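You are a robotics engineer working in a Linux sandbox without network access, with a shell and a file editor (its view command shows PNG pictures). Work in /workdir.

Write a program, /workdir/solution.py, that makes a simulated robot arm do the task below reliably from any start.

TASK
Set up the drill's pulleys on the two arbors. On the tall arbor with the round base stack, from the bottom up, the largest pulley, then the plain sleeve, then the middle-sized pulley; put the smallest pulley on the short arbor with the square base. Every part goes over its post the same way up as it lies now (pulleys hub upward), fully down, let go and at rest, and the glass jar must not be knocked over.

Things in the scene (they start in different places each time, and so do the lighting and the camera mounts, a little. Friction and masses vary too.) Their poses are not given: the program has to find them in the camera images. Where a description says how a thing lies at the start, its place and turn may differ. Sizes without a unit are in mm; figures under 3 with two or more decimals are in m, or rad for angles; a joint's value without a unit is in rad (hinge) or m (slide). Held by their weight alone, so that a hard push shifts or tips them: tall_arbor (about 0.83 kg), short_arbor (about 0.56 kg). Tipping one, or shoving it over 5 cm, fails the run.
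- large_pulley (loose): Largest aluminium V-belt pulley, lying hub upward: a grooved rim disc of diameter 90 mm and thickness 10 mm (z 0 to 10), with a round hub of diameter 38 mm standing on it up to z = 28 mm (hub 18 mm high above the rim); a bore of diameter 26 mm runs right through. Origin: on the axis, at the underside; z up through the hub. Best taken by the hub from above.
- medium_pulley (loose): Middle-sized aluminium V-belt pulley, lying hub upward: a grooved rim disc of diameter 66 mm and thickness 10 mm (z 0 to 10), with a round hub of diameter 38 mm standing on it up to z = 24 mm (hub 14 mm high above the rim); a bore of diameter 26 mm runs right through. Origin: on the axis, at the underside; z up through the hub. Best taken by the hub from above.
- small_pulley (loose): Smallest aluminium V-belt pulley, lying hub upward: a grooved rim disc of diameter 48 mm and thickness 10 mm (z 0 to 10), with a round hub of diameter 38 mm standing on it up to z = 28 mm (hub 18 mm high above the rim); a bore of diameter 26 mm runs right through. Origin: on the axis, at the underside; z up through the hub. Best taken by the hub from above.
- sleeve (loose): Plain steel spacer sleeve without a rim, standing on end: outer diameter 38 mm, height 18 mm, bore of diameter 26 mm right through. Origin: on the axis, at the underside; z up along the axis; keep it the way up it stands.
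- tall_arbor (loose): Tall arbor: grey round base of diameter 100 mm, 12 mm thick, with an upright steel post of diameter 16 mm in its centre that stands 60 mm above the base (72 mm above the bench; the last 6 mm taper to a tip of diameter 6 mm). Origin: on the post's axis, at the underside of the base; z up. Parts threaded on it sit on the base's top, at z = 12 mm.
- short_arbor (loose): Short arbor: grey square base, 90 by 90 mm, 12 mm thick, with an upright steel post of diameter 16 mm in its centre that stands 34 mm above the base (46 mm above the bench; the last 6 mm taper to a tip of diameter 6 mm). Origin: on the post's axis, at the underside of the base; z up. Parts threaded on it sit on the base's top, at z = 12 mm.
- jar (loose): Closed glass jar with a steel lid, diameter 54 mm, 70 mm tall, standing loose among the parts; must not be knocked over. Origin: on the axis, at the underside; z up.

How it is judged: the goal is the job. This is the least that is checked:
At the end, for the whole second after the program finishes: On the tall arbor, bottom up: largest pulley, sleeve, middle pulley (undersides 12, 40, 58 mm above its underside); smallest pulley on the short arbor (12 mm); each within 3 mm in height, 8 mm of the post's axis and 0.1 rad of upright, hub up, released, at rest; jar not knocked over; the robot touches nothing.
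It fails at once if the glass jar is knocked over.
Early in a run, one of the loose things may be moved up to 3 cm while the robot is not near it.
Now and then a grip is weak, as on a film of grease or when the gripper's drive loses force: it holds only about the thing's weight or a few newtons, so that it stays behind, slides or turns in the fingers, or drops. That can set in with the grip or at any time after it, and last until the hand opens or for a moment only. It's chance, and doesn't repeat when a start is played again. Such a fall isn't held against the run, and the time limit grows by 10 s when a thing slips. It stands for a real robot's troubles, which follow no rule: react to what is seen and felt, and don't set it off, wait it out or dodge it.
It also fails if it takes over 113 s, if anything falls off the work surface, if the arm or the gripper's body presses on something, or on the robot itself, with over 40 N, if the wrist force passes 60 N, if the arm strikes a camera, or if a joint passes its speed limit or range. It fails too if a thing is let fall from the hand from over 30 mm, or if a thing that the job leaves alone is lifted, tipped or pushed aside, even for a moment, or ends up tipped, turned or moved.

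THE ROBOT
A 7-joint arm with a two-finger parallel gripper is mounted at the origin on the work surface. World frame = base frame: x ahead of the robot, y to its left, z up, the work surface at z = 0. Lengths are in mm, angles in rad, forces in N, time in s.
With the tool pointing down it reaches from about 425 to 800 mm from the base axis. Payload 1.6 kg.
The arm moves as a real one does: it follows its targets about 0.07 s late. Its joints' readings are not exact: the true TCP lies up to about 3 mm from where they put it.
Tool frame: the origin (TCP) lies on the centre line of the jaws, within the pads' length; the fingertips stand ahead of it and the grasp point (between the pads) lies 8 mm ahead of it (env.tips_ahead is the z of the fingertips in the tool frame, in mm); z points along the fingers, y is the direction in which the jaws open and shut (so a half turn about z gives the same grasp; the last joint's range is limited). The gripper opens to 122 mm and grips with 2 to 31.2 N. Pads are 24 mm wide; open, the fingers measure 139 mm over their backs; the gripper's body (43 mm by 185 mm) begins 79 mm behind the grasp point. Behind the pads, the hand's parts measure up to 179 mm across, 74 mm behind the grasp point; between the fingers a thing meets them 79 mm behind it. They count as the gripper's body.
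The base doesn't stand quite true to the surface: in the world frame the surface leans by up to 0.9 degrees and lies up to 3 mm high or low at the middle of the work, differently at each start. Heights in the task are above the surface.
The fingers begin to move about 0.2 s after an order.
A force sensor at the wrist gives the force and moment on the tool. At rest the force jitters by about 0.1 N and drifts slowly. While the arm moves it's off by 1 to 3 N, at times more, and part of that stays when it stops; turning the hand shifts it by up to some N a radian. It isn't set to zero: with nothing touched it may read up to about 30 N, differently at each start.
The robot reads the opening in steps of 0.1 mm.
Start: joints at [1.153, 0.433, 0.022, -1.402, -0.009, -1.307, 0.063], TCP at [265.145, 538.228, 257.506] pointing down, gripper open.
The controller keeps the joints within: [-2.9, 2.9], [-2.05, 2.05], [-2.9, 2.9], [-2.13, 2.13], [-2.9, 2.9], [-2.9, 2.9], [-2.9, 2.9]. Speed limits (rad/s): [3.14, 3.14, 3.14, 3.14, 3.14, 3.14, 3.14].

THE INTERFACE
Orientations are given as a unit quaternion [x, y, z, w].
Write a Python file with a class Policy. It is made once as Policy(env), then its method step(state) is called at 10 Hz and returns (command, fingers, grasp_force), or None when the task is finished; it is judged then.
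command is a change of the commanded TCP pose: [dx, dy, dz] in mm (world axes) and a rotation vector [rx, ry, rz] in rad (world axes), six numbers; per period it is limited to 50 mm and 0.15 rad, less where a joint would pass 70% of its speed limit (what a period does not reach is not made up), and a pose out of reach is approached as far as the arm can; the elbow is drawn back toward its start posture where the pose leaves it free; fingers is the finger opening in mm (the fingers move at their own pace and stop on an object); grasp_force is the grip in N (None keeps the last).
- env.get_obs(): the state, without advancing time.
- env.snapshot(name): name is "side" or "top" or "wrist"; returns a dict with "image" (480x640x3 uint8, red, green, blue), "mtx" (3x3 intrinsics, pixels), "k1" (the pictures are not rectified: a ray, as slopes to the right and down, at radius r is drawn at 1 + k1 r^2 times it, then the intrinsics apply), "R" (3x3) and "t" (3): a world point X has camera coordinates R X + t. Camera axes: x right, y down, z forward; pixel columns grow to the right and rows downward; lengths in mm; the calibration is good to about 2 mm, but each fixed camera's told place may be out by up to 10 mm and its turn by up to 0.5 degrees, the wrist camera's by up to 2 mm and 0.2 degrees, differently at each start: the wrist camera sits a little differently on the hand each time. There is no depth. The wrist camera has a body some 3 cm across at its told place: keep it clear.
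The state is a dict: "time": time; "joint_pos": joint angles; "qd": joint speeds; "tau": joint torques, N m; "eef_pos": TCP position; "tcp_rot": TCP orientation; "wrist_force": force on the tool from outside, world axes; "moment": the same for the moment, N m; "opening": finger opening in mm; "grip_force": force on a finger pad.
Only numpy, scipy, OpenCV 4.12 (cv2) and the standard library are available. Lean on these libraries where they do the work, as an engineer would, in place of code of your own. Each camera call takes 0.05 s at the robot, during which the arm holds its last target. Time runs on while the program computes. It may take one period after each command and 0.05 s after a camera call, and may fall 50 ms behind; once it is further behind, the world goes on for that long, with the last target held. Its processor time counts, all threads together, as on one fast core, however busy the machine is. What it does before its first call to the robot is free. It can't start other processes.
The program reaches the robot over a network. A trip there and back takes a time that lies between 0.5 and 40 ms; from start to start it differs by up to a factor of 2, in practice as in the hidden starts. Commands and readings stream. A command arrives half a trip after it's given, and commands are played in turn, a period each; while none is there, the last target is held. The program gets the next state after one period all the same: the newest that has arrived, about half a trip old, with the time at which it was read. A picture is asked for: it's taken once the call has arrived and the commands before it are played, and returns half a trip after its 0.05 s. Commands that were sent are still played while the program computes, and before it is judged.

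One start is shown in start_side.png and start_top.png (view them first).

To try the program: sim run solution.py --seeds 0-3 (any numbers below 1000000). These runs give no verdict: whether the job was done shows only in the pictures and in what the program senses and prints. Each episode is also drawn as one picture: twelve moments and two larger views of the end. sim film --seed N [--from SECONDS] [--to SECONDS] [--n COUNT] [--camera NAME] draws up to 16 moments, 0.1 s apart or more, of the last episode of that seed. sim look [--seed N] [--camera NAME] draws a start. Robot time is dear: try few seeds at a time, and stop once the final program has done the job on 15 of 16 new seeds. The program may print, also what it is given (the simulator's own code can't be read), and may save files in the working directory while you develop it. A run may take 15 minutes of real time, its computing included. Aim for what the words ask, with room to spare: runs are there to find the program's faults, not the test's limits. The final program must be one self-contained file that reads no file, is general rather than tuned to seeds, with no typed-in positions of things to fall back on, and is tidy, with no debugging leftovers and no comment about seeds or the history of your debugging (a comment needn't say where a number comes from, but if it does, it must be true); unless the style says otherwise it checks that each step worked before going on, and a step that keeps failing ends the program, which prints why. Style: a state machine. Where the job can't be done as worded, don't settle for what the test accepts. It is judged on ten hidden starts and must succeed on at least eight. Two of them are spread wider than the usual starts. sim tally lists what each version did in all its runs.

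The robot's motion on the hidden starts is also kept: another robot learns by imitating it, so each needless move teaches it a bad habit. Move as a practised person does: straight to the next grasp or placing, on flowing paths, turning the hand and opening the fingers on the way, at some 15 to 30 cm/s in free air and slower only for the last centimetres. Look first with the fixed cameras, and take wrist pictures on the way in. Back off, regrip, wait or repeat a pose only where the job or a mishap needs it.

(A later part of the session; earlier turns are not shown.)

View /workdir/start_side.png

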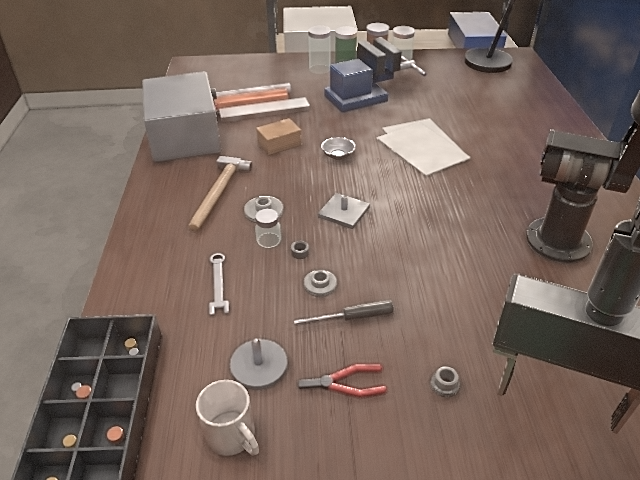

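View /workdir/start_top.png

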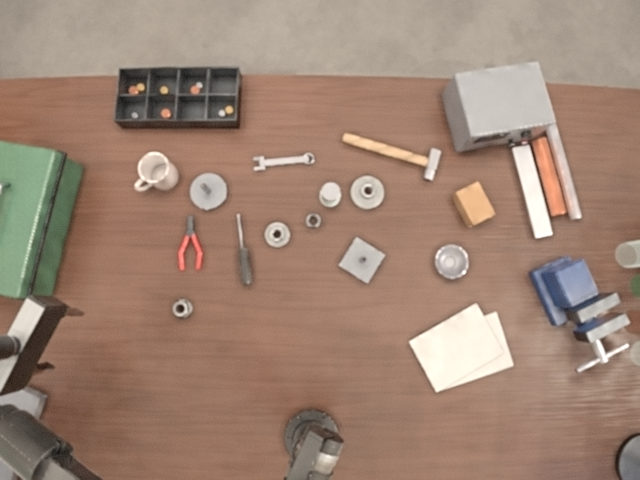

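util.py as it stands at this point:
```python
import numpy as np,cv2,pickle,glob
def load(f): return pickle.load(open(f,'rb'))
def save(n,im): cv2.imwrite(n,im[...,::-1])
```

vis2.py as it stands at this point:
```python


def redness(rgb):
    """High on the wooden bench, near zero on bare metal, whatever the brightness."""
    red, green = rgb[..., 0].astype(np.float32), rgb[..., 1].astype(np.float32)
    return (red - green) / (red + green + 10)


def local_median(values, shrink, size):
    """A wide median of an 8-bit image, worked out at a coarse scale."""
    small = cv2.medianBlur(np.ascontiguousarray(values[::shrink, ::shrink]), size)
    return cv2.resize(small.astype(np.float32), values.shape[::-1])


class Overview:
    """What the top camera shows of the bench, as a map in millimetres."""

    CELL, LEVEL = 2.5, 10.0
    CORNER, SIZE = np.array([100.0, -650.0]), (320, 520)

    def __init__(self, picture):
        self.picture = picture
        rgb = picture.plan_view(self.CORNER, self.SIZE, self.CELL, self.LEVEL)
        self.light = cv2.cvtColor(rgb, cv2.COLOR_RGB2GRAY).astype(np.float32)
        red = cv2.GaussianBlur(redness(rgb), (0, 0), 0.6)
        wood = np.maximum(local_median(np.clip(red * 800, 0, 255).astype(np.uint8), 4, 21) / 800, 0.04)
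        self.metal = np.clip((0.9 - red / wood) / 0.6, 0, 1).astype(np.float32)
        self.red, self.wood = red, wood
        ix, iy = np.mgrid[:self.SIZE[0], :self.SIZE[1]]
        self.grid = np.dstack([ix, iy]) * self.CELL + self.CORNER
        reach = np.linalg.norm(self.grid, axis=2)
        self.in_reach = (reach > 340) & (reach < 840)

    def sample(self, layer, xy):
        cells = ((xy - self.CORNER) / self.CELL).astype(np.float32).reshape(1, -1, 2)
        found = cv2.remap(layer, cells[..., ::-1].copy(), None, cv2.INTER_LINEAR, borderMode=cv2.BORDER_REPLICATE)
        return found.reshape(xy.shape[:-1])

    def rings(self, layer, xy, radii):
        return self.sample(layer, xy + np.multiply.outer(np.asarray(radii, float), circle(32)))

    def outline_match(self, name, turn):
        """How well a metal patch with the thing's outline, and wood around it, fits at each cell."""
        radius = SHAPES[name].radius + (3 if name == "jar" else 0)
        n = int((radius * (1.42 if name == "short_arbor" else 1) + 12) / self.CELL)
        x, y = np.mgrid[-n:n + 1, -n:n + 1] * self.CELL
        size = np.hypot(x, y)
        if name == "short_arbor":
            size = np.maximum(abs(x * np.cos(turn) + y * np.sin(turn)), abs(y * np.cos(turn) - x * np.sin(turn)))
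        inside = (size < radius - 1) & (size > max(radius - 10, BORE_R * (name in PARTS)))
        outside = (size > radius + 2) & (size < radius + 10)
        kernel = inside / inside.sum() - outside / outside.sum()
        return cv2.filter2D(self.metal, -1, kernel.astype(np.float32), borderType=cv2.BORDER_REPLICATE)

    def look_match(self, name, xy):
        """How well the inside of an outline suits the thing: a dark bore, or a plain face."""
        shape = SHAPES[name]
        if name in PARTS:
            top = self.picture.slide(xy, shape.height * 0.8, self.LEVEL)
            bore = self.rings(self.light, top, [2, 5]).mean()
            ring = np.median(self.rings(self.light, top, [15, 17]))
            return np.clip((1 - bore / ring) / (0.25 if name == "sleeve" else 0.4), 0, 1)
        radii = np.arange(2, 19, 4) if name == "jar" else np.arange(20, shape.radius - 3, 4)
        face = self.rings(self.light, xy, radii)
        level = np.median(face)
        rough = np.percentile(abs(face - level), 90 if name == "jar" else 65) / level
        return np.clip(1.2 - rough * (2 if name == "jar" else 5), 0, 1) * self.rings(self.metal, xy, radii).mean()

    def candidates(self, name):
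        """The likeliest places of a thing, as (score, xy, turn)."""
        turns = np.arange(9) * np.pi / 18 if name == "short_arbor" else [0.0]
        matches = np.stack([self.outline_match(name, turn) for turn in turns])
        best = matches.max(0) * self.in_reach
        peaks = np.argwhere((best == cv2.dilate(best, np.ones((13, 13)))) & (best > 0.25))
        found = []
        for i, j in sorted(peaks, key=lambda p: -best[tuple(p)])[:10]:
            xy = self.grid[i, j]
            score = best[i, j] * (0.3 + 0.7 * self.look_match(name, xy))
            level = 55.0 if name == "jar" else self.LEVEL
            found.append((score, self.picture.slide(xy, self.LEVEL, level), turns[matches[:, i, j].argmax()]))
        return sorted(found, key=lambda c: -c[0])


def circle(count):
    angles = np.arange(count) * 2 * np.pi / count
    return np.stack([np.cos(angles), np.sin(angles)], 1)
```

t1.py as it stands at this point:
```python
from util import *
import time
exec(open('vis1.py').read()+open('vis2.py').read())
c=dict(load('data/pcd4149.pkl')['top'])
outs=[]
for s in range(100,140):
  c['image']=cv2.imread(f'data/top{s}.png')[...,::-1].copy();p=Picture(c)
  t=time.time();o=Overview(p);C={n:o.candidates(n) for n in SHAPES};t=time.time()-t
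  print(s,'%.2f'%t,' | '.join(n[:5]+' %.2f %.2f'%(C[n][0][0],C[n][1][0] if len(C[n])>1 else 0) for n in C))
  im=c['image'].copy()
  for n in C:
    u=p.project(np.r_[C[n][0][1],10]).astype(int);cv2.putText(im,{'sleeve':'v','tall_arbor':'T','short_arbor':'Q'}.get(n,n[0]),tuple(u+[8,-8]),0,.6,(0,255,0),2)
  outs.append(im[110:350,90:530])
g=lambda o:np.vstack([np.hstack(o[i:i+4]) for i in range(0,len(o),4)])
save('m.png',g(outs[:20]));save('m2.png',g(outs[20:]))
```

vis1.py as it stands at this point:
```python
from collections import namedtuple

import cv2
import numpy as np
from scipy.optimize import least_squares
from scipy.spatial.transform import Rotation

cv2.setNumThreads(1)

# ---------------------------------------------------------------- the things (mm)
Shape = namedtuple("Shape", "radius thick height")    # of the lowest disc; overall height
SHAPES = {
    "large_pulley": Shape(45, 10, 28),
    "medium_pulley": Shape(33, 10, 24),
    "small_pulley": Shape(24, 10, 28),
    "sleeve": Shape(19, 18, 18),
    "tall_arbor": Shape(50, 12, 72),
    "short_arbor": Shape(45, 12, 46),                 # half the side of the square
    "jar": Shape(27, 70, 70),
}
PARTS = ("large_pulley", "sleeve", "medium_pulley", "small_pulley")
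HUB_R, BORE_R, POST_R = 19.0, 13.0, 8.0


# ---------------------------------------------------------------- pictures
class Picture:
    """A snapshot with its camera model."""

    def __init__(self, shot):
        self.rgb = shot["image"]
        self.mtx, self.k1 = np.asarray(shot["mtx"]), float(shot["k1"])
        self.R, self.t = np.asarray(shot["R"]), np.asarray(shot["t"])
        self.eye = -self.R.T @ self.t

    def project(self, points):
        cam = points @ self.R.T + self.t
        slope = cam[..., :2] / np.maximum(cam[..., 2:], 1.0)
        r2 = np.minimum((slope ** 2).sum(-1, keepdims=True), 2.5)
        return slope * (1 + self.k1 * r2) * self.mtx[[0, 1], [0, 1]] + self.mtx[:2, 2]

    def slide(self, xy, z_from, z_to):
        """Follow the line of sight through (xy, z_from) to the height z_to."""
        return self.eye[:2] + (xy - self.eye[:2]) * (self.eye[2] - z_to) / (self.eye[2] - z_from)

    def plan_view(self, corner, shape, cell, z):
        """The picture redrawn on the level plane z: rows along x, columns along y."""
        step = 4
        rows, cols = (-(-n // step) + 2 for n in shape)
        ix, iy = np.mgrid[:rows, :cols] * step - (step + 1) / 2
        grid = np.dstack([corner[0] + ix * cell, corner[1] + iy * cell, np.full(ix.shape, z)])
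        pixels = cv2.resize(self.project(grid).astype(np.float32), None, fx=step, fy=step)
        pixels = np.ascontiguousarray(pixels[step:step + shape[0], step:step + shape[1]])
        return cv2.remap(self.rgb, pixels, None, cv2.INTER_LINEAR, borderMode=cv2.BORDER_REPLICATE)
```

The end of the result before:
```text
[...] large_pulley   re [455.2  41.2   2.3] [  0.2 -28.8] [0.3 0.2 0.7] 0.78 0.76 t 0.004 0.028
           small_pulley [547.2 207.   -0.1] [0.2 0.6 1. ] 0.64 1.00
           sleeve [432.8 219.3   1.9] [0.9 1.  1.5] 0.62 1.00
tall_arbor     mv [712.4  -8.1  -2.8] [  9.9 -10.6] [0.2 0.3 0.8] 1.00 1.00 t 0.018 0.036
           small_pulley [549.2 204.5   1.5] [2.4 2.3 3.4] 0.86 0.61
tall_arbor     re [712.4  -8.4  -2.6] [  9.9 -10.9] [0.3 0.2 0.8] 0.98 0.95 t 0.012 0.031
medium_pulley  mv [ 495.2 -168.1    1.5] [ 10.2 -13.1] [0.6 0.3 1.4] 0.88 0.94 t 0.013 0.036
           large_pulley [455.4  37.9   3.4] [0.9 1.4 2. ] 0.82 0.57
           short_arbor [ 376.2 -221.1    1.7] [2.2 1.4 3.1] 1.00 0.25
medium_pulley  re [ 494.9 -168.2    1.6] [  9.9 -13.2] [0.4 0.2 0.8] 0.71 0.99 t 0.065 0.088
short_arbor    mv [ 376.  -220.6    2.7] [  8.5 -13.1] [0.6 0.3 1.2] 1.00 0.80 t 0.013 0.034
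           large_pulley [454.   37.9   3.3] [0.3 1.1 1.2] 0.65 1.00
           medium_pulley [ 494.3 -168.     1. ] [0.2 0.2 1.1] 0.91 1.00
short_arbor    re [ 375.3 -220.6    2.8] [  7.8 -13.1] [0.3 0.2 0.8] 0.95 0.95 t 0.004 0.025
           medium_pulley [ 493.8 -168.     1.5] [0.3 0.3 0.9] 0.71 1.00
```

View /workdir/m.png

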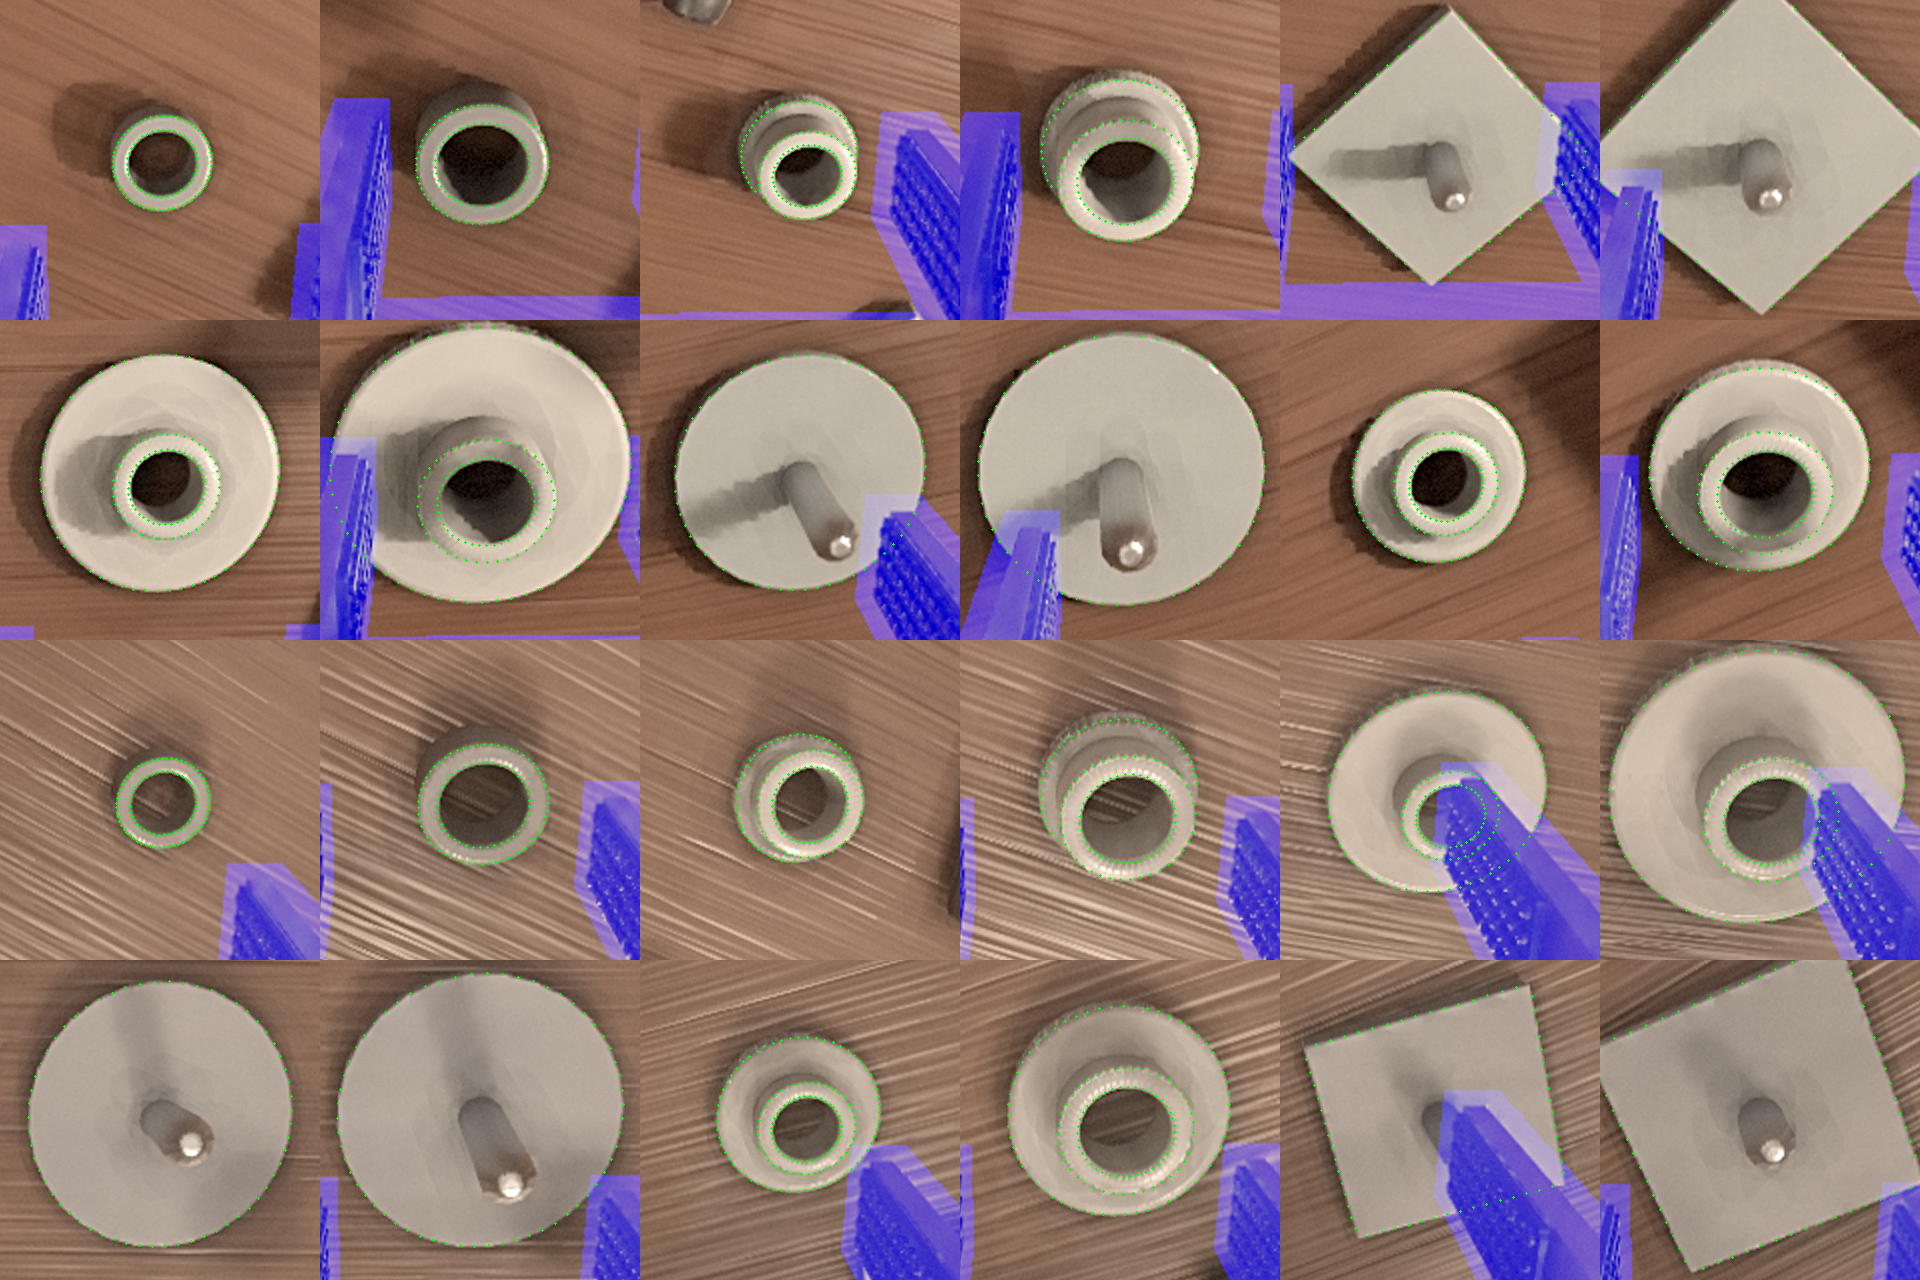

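```bash
cd /workdir; (for s in $(seq 140 179); do p=$(sim look --seed $s --camera top | awk '{print $2}'); cp $p data/top$s.png; done) 
cat > vis2.py <<'E'


def circle(count):
    angles = np.arange(count) * 2 * np.pi / count
    return np.stack([np.cos(angles), np.sin(angles)], 1)


def redness(rgb):
    """High on the wooden bench, near zero on bare metal, whatever the brightness."""
    red, green = rgb[..., 0].astype(np.float32), rgb[..., 1].astype(np.float32)
    return (red - green) / (red + green + 10)


def local_median(values, full_scale):
    """A wide median of an image, worked out at a coarse scale."""
    coarse = np.clip(values[::4, ::4] * (255 / full_scale), 0, 255).astype(np.uint8)
    return cv2.resize(cv2.medianBlur(coarse, 25).astype(np.float32), values.shape[::-1]) * (full_scale / 255)


def disc(radius):
    return cv2.getStructuringElement(cv2.MORPH_ELLIPSE, (2 * radius + 1,) * 2)


class BenchMap:
    """A picture redrawn as a map of the bench, with the metal and the clutter marked."""

    CELL, LEVEL = 2.5, 10.0

    def __init__(self, picture, corner, size):
        self.picture, self.corner = picture, np.asarray(corner, float)
        self.grid = np.moveaxis(np.mgrid[:size[0], :size[1]], 0, -1) * self.CELL + self.corner
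        rgb = picture.plan_view(self.corner, size, self.CELL, self.LEVEL)
        self.light = cv2.cvtColor(rgb, cv2.COLOR_RGB2GRAY).astype(np.float32)
        red = cv2.GaussianBlur(redness(rgb), (0, 0), 0.6)
        tint = red / np.maximum(local_median(red, 0.3), 0.04)
        self.metal = np.clip((0.9 - tint) / 0.6, 0, 1)
        odd = (tint < 0.6) | (tint > 2) | (self.light > 1.4 * local_median(self.light, 255))
        self.clutter = cv2.morphologyEx(odd.astype(np.uint8), cv2.MORPH_OPEN, np.ones((2, 2)))

    def rings(self, layer, xy, radii):
        points = xy + np.multiply.outer(np.asarray(radii, float), circle(32))
        return sample(layer, (points - self.corner)[..., ::-1] / self.CELL)

    def outline_kernel(self, name, turn):
        """Weights that reward metal just inside a thing's outline and wood just outside it."""
        radius = SHAPES[name].radius + (3 if name == "jar" else 0.5)
        n = int((radius * (1.42 if name == "short_arbor" else 1) + 10) / self.CELL)
        x, y = np.mgrid[-n:n + 1, -n:n + 1] * self.CELL
        size = np.hypot(x, y)
        if name == "short_arbor":
            size = np.maximum(abs(x * np.cos(turn) + y * np.sin(turn)), abs(y * np.cos(turn) - x * np.sin(turn)))
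        inside, outside = (np.clip(1 - abs(size - radius - offset) / 3.5, 0, 1) for offset in (-3.5, 4.5))
        return (inside / inside.sum() - outside / outside.sum()).astype(np.float32)

    def face_match(self, name, xy):
        """How well the inside of an outline suits the thing: a dark bore, or a plain face."""
        shape = SHAPES[name]
        top = self.picture.slide(xy, 20, self.LEVEL)
        bore = 1 - self.rings(self.light, top, [2, 5]).mean() / (np.median(self.rings(self.light, top, [15, 17])) + 1)
        if name in PARTS:
            return np.clip(bore / (0.2 if name == "sleeve" else 0.4), 0, 1)
        radii = np.arange(2, 19, 4) if name == "jar" else np.arange(18, shape.radius - 3, 3)
        face = self.rings(self.light, xy, radii) + 1
        rough = np.percentile(abs(face / np.median(face) - 1), 80 if name == "jar" else 65)
        plain = np.clip(1.25 - rough * (4 if name == "jar" else 7), 0, 1) * np.clip(2.5 - 4 * bore, 0, 1)
        return plain * self.rings(self.metal, xy, radii).mean()

    def candidates(self, name):
        """The likeliest places of a thing within the arm's range, as (score, xy, turn)."""
        square = name == "short_arbor"
        match = cv2.filter2D(self.metal, -1, self.outline_kernel("tall_arbor" if square else name, 0.0))
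        match[abs(np.linalg.norm(self.grid, axis=2) - 590) > 250] = 0
        peaks = np.argwhere((match == cv2.dilate(match, np.ones((11, 11)))) & (match > 0.15))
        turns = np.arange(18) * np.pi / 36
        kernels = [self.outline_kernel(name, turn) for turn in turns] if square else []
        found = []
        for cell in sorted(peaks, key=lambda peak: -match[tuple(peak)])[:10]:
            fit, xy, turn = match[tuple(cell)], self.grid[tuple(cell)], 0.0
            if square:
                patch = cv2.getRectSubPix(self.metal, (len(kernels[0]) + 6,) * 2, cell[::-1].astype(float))
                fits = np.stack([cv2.matchTemplate(patch, kernel, cv2.TM_CCORR) for kernel in kernels])
                best = np.unravel_index(fits.argmax(), fits.shape)
                fit, xy, turn = fits[best], xy + (np.array(best[1:]) - 3) * self.CELL, turns[best[0]]
            score = fit * (0.2 + 0.8 * self.face_match(name, xy))
            found.append((score, self.picture.slide(xy, self.LEVEL, 55.0 if name == "jar" else self.LEVEL), turn))
        return sorted(found, key=lambda candidate: -candidate[0])


def identify(bench):
    """Give every thing a place of its own so that the scores add up best; {name: (score, xy, turn)}."""
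    found = [bench.candidates(name) for name in SHAPES]
    sites, table = [], {}
    for row, candidates in enumerate(found):
        for candidate in candidates:
            near = [k for k, site in enumerate(sites) if np.linalg.norm(site - candidate[1]) < 28]
            if not near:
                sites.append(candidate[1])
            table.setdefault((row, near[0] if near else len(sites) - 1), candidate)
    scores = np.zeros((len(SHAPES), len(sites)))
    for key, candidate in table.items():
        scores[key] = candidate[0]
    chosen = zip(*linear_sum_assignment(scores, maximize=True))
    return {list(SHAPES)[row]: table[row, site] for row, site in chosen if scores[row, site] > 0.3}
E
sed -i 's/import least_squares/import linear_sum_assignment/' vis1.py
cat > t1.py <<'E'
from util import *
import time,sys
exec(open('vis1.py').read()+open('vis2.py').read()+open('vis3.py').read())
c=dict(load('data/pcd4149.pkl')['top'])
outs=[];S=[];RR=[]
for s in range(100,180):
  c['image']=cv2.imread(f'data/top{s}.png')[...,::-1].copy();p=Picture(c)
  t=time.time();o=BenchMap(p,(100,-650),(320,520));I=identify(o);t=time.time()-t
  row=[]
  for n in SHAPES:
    if n not in I: print(s,'missing',n);row.append((0,0,0));continue
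    C=o.candidates(n)
    row.append((I[n][0],max([0]+[k[0] for k in C if min(np.linalg.norm(k[1]-j[1]) for j in I.values())>28]),max([0]+[k[0] for k in C if np.linalg.norm(k[1]-I[n][1])>28])))
    RR.append(np.hypot(*I[n][1]))
    if row[-1][0]-row[-1][1]<.25 or row[-1][0]-row[-1][2]<.08: print(s,n,np.round(row[-1],2))
  S.append(row)
  im=c['image'].copy()
  for n in I:
    u=p.project(np.r_[I[n][1],10]).astype(int);cv2.putText(im,{'sleeve':'v','tall_arbor':'T','short_arbor':'Q'}.get(n,n[0]),tuple(u+[8,-8]),0,.6,(0,255,0),2)
  outs.append(im[130:330,120:520])
  if s<108: cv2.imwrite(f'/tmp/c{s}.png',o.clutter[::-1,::-1]*255)
S=np.array(S);print(t,list(SHAPES),S[...,0].min(0).round(2),S[...,1].max(0).round(2),S[...,2].max(0).round(2),min(RR),max(RR),sep='\n')
g=lambda o,k=5:np.vstack([np.hstack(o[i:i+k]) for i in range(0,len(o),k)])
save('m.png',g(outs[:40]));save('m2.png',g(outs[40:]));cv2.imwrite('m0.png',g([cv2.imread(f'/tmp/c{s}.png') for s in range(100,108)],4))
E
python3 t1.py
```

View /workdir/m2.png

View /workdir/m0.png

```text
100 sleeve [0.66 0.45 0.48]
100 jar [0.5  0.47 0.47]
101 short_arbor [0.65 0.49 0.49]
102 sleeve [0.71 0.51 0.51]
102 jar [0.67 0.43 0.43]
104 short_arbor [0.67 0.48 0.48]
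104 jar [0.55 0.38 0.38]
105 tall_arbor [0.55 0.26 0.52]
105 short_arbor [0.7  0.49 0.49]
105 jar [0.69 0.47 0.47]
107 jar [0.69 0.54 0.54]
108 short_arbor [0.7  0.48 0.48]
108 jar [0.65 0.54 0.54]
109 jar [0.55 0.54 0.54]
110 jar [0.7 0.5 0.5]
111 jar [0.67 0.46 0.46]
112 short_arbor [0.61 0.5  0.5 ]
113 jar [0.6  0.42 0.42]
114 short_arbor [0.66 0.45 0.45]
115 short_arbor [0.63 0.45 0.45]
115 jar [0.55 0.38 0.38]
116 short_arbor [0.64 0.48 0.48]
116 jar [0.56 0.35 0.35]
118 jar [0.58 0.38 0.38]
119 short_arbor [0.6  0.47 0.49]
120 jar [0.57 0.53 0.53]
121 jar [0.54 0.45 0.45]
122 sleeve [0.7  0.48 0.59]
123 jar [0.72 0.52 0.52]
124 tall_arbor [0.6  0.28 0.52]
124 short_arbor [0.64 0.48 0.48]
124 jar [0.58 0.36 0.36]
128 jar [0.7  0.47 0.47]
131 sleeve [0.72 0.49 0.52]
133 jar [0.58 0.51 0.51]
134 jar [0.75 0.55 0.55]
135 sleeve [0.65 0.4  0.45]
138 sleeve [0.69 0.51 0.51]
138 jar [0.59 0.42 0.42]
140 jar [0.69 0.53 0.53]
141 sleeve [0.73 0.48 0.5 ]
141 jar [0.49 0.38 0.38]
142 tall_arbor [0.71 0.58 0.58]
142 short_arbor [0.61 0.46 0.46]
144 sleeve [0.59 0.43 0.5 ]
144 short_arbor [0.72 0.48 0.48]
144 jar [0.69 0.54 0.54]
146 sleeve [0.68 0.44 0.51]
146 jar [0.61 0.54 0.54]
147 short_arbor [0.7  0.48 0.48]
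148 sleeve [0.73 0.51 0.51]
149 short_arbor [0.71 0.48 0.48]
150 jar [0.61 0.36 0.36]
152 sleeve [0.68 0.48 0.49]
152 short_arbor [0.55 0.43 0.47]
152 jar [0.57 0.4  0.4 ]
153 jar [0.68 0.49 0.49]
155 jar [0.63 0.48 0.48]
157 jar [0.69 0.54 0.54]
158 sleeve [0.71 0.47 0.47]
158 short_arbor [0.72 0.49 0.49]
159 jar [0.53 0.37 0.37]
160 jar [0.61 0.38 0.38]
161 sleeve [0.73 0.49 0.49]
164 short_arbor [0.68 0.49 0.49]
166 sleeve [0.74 0.49 0.49]
166 jar [0.6  0.52 0.52]
168 jar [0.69 0.45 0.45]
169 sleeve [0.68 0.47 0.47]
171 jar [0.55 0.41 0.41]
172 short_arbor [0.71 0.49 0.49]
173 short_arbor [0.73 0.48 0.48]
173 jar [0.51 0.5  0.5 ]
174 small_pulley [0.63 0.41 0.41]
174 sleeve [0.67 0.48 0.48]
174 jar [0.58 0.41 0.41]
175 short_arbor [0.73 0.49 0.49]
176 jar [0.74 0.54 0.54]
178 jar [0.64 0.53 0.53]
179 jar [0.66 0.53 0.53]
0.8525376319885254
['large_pulley', 'medium_pulley', 'small_pulley', 'sleeve', 'tall_arbor', 'short_arbor', 'jar']
[0.59 0.64 0.63 0.59 0.55 0.55 0.49]
[0.34 0.48 0.43 0.52 0.58 0.5  0.55]
[0.49 0.48 0.62 0.59 0.58 0.52 0.55]
403.8873605350878
744.0178089266412
```

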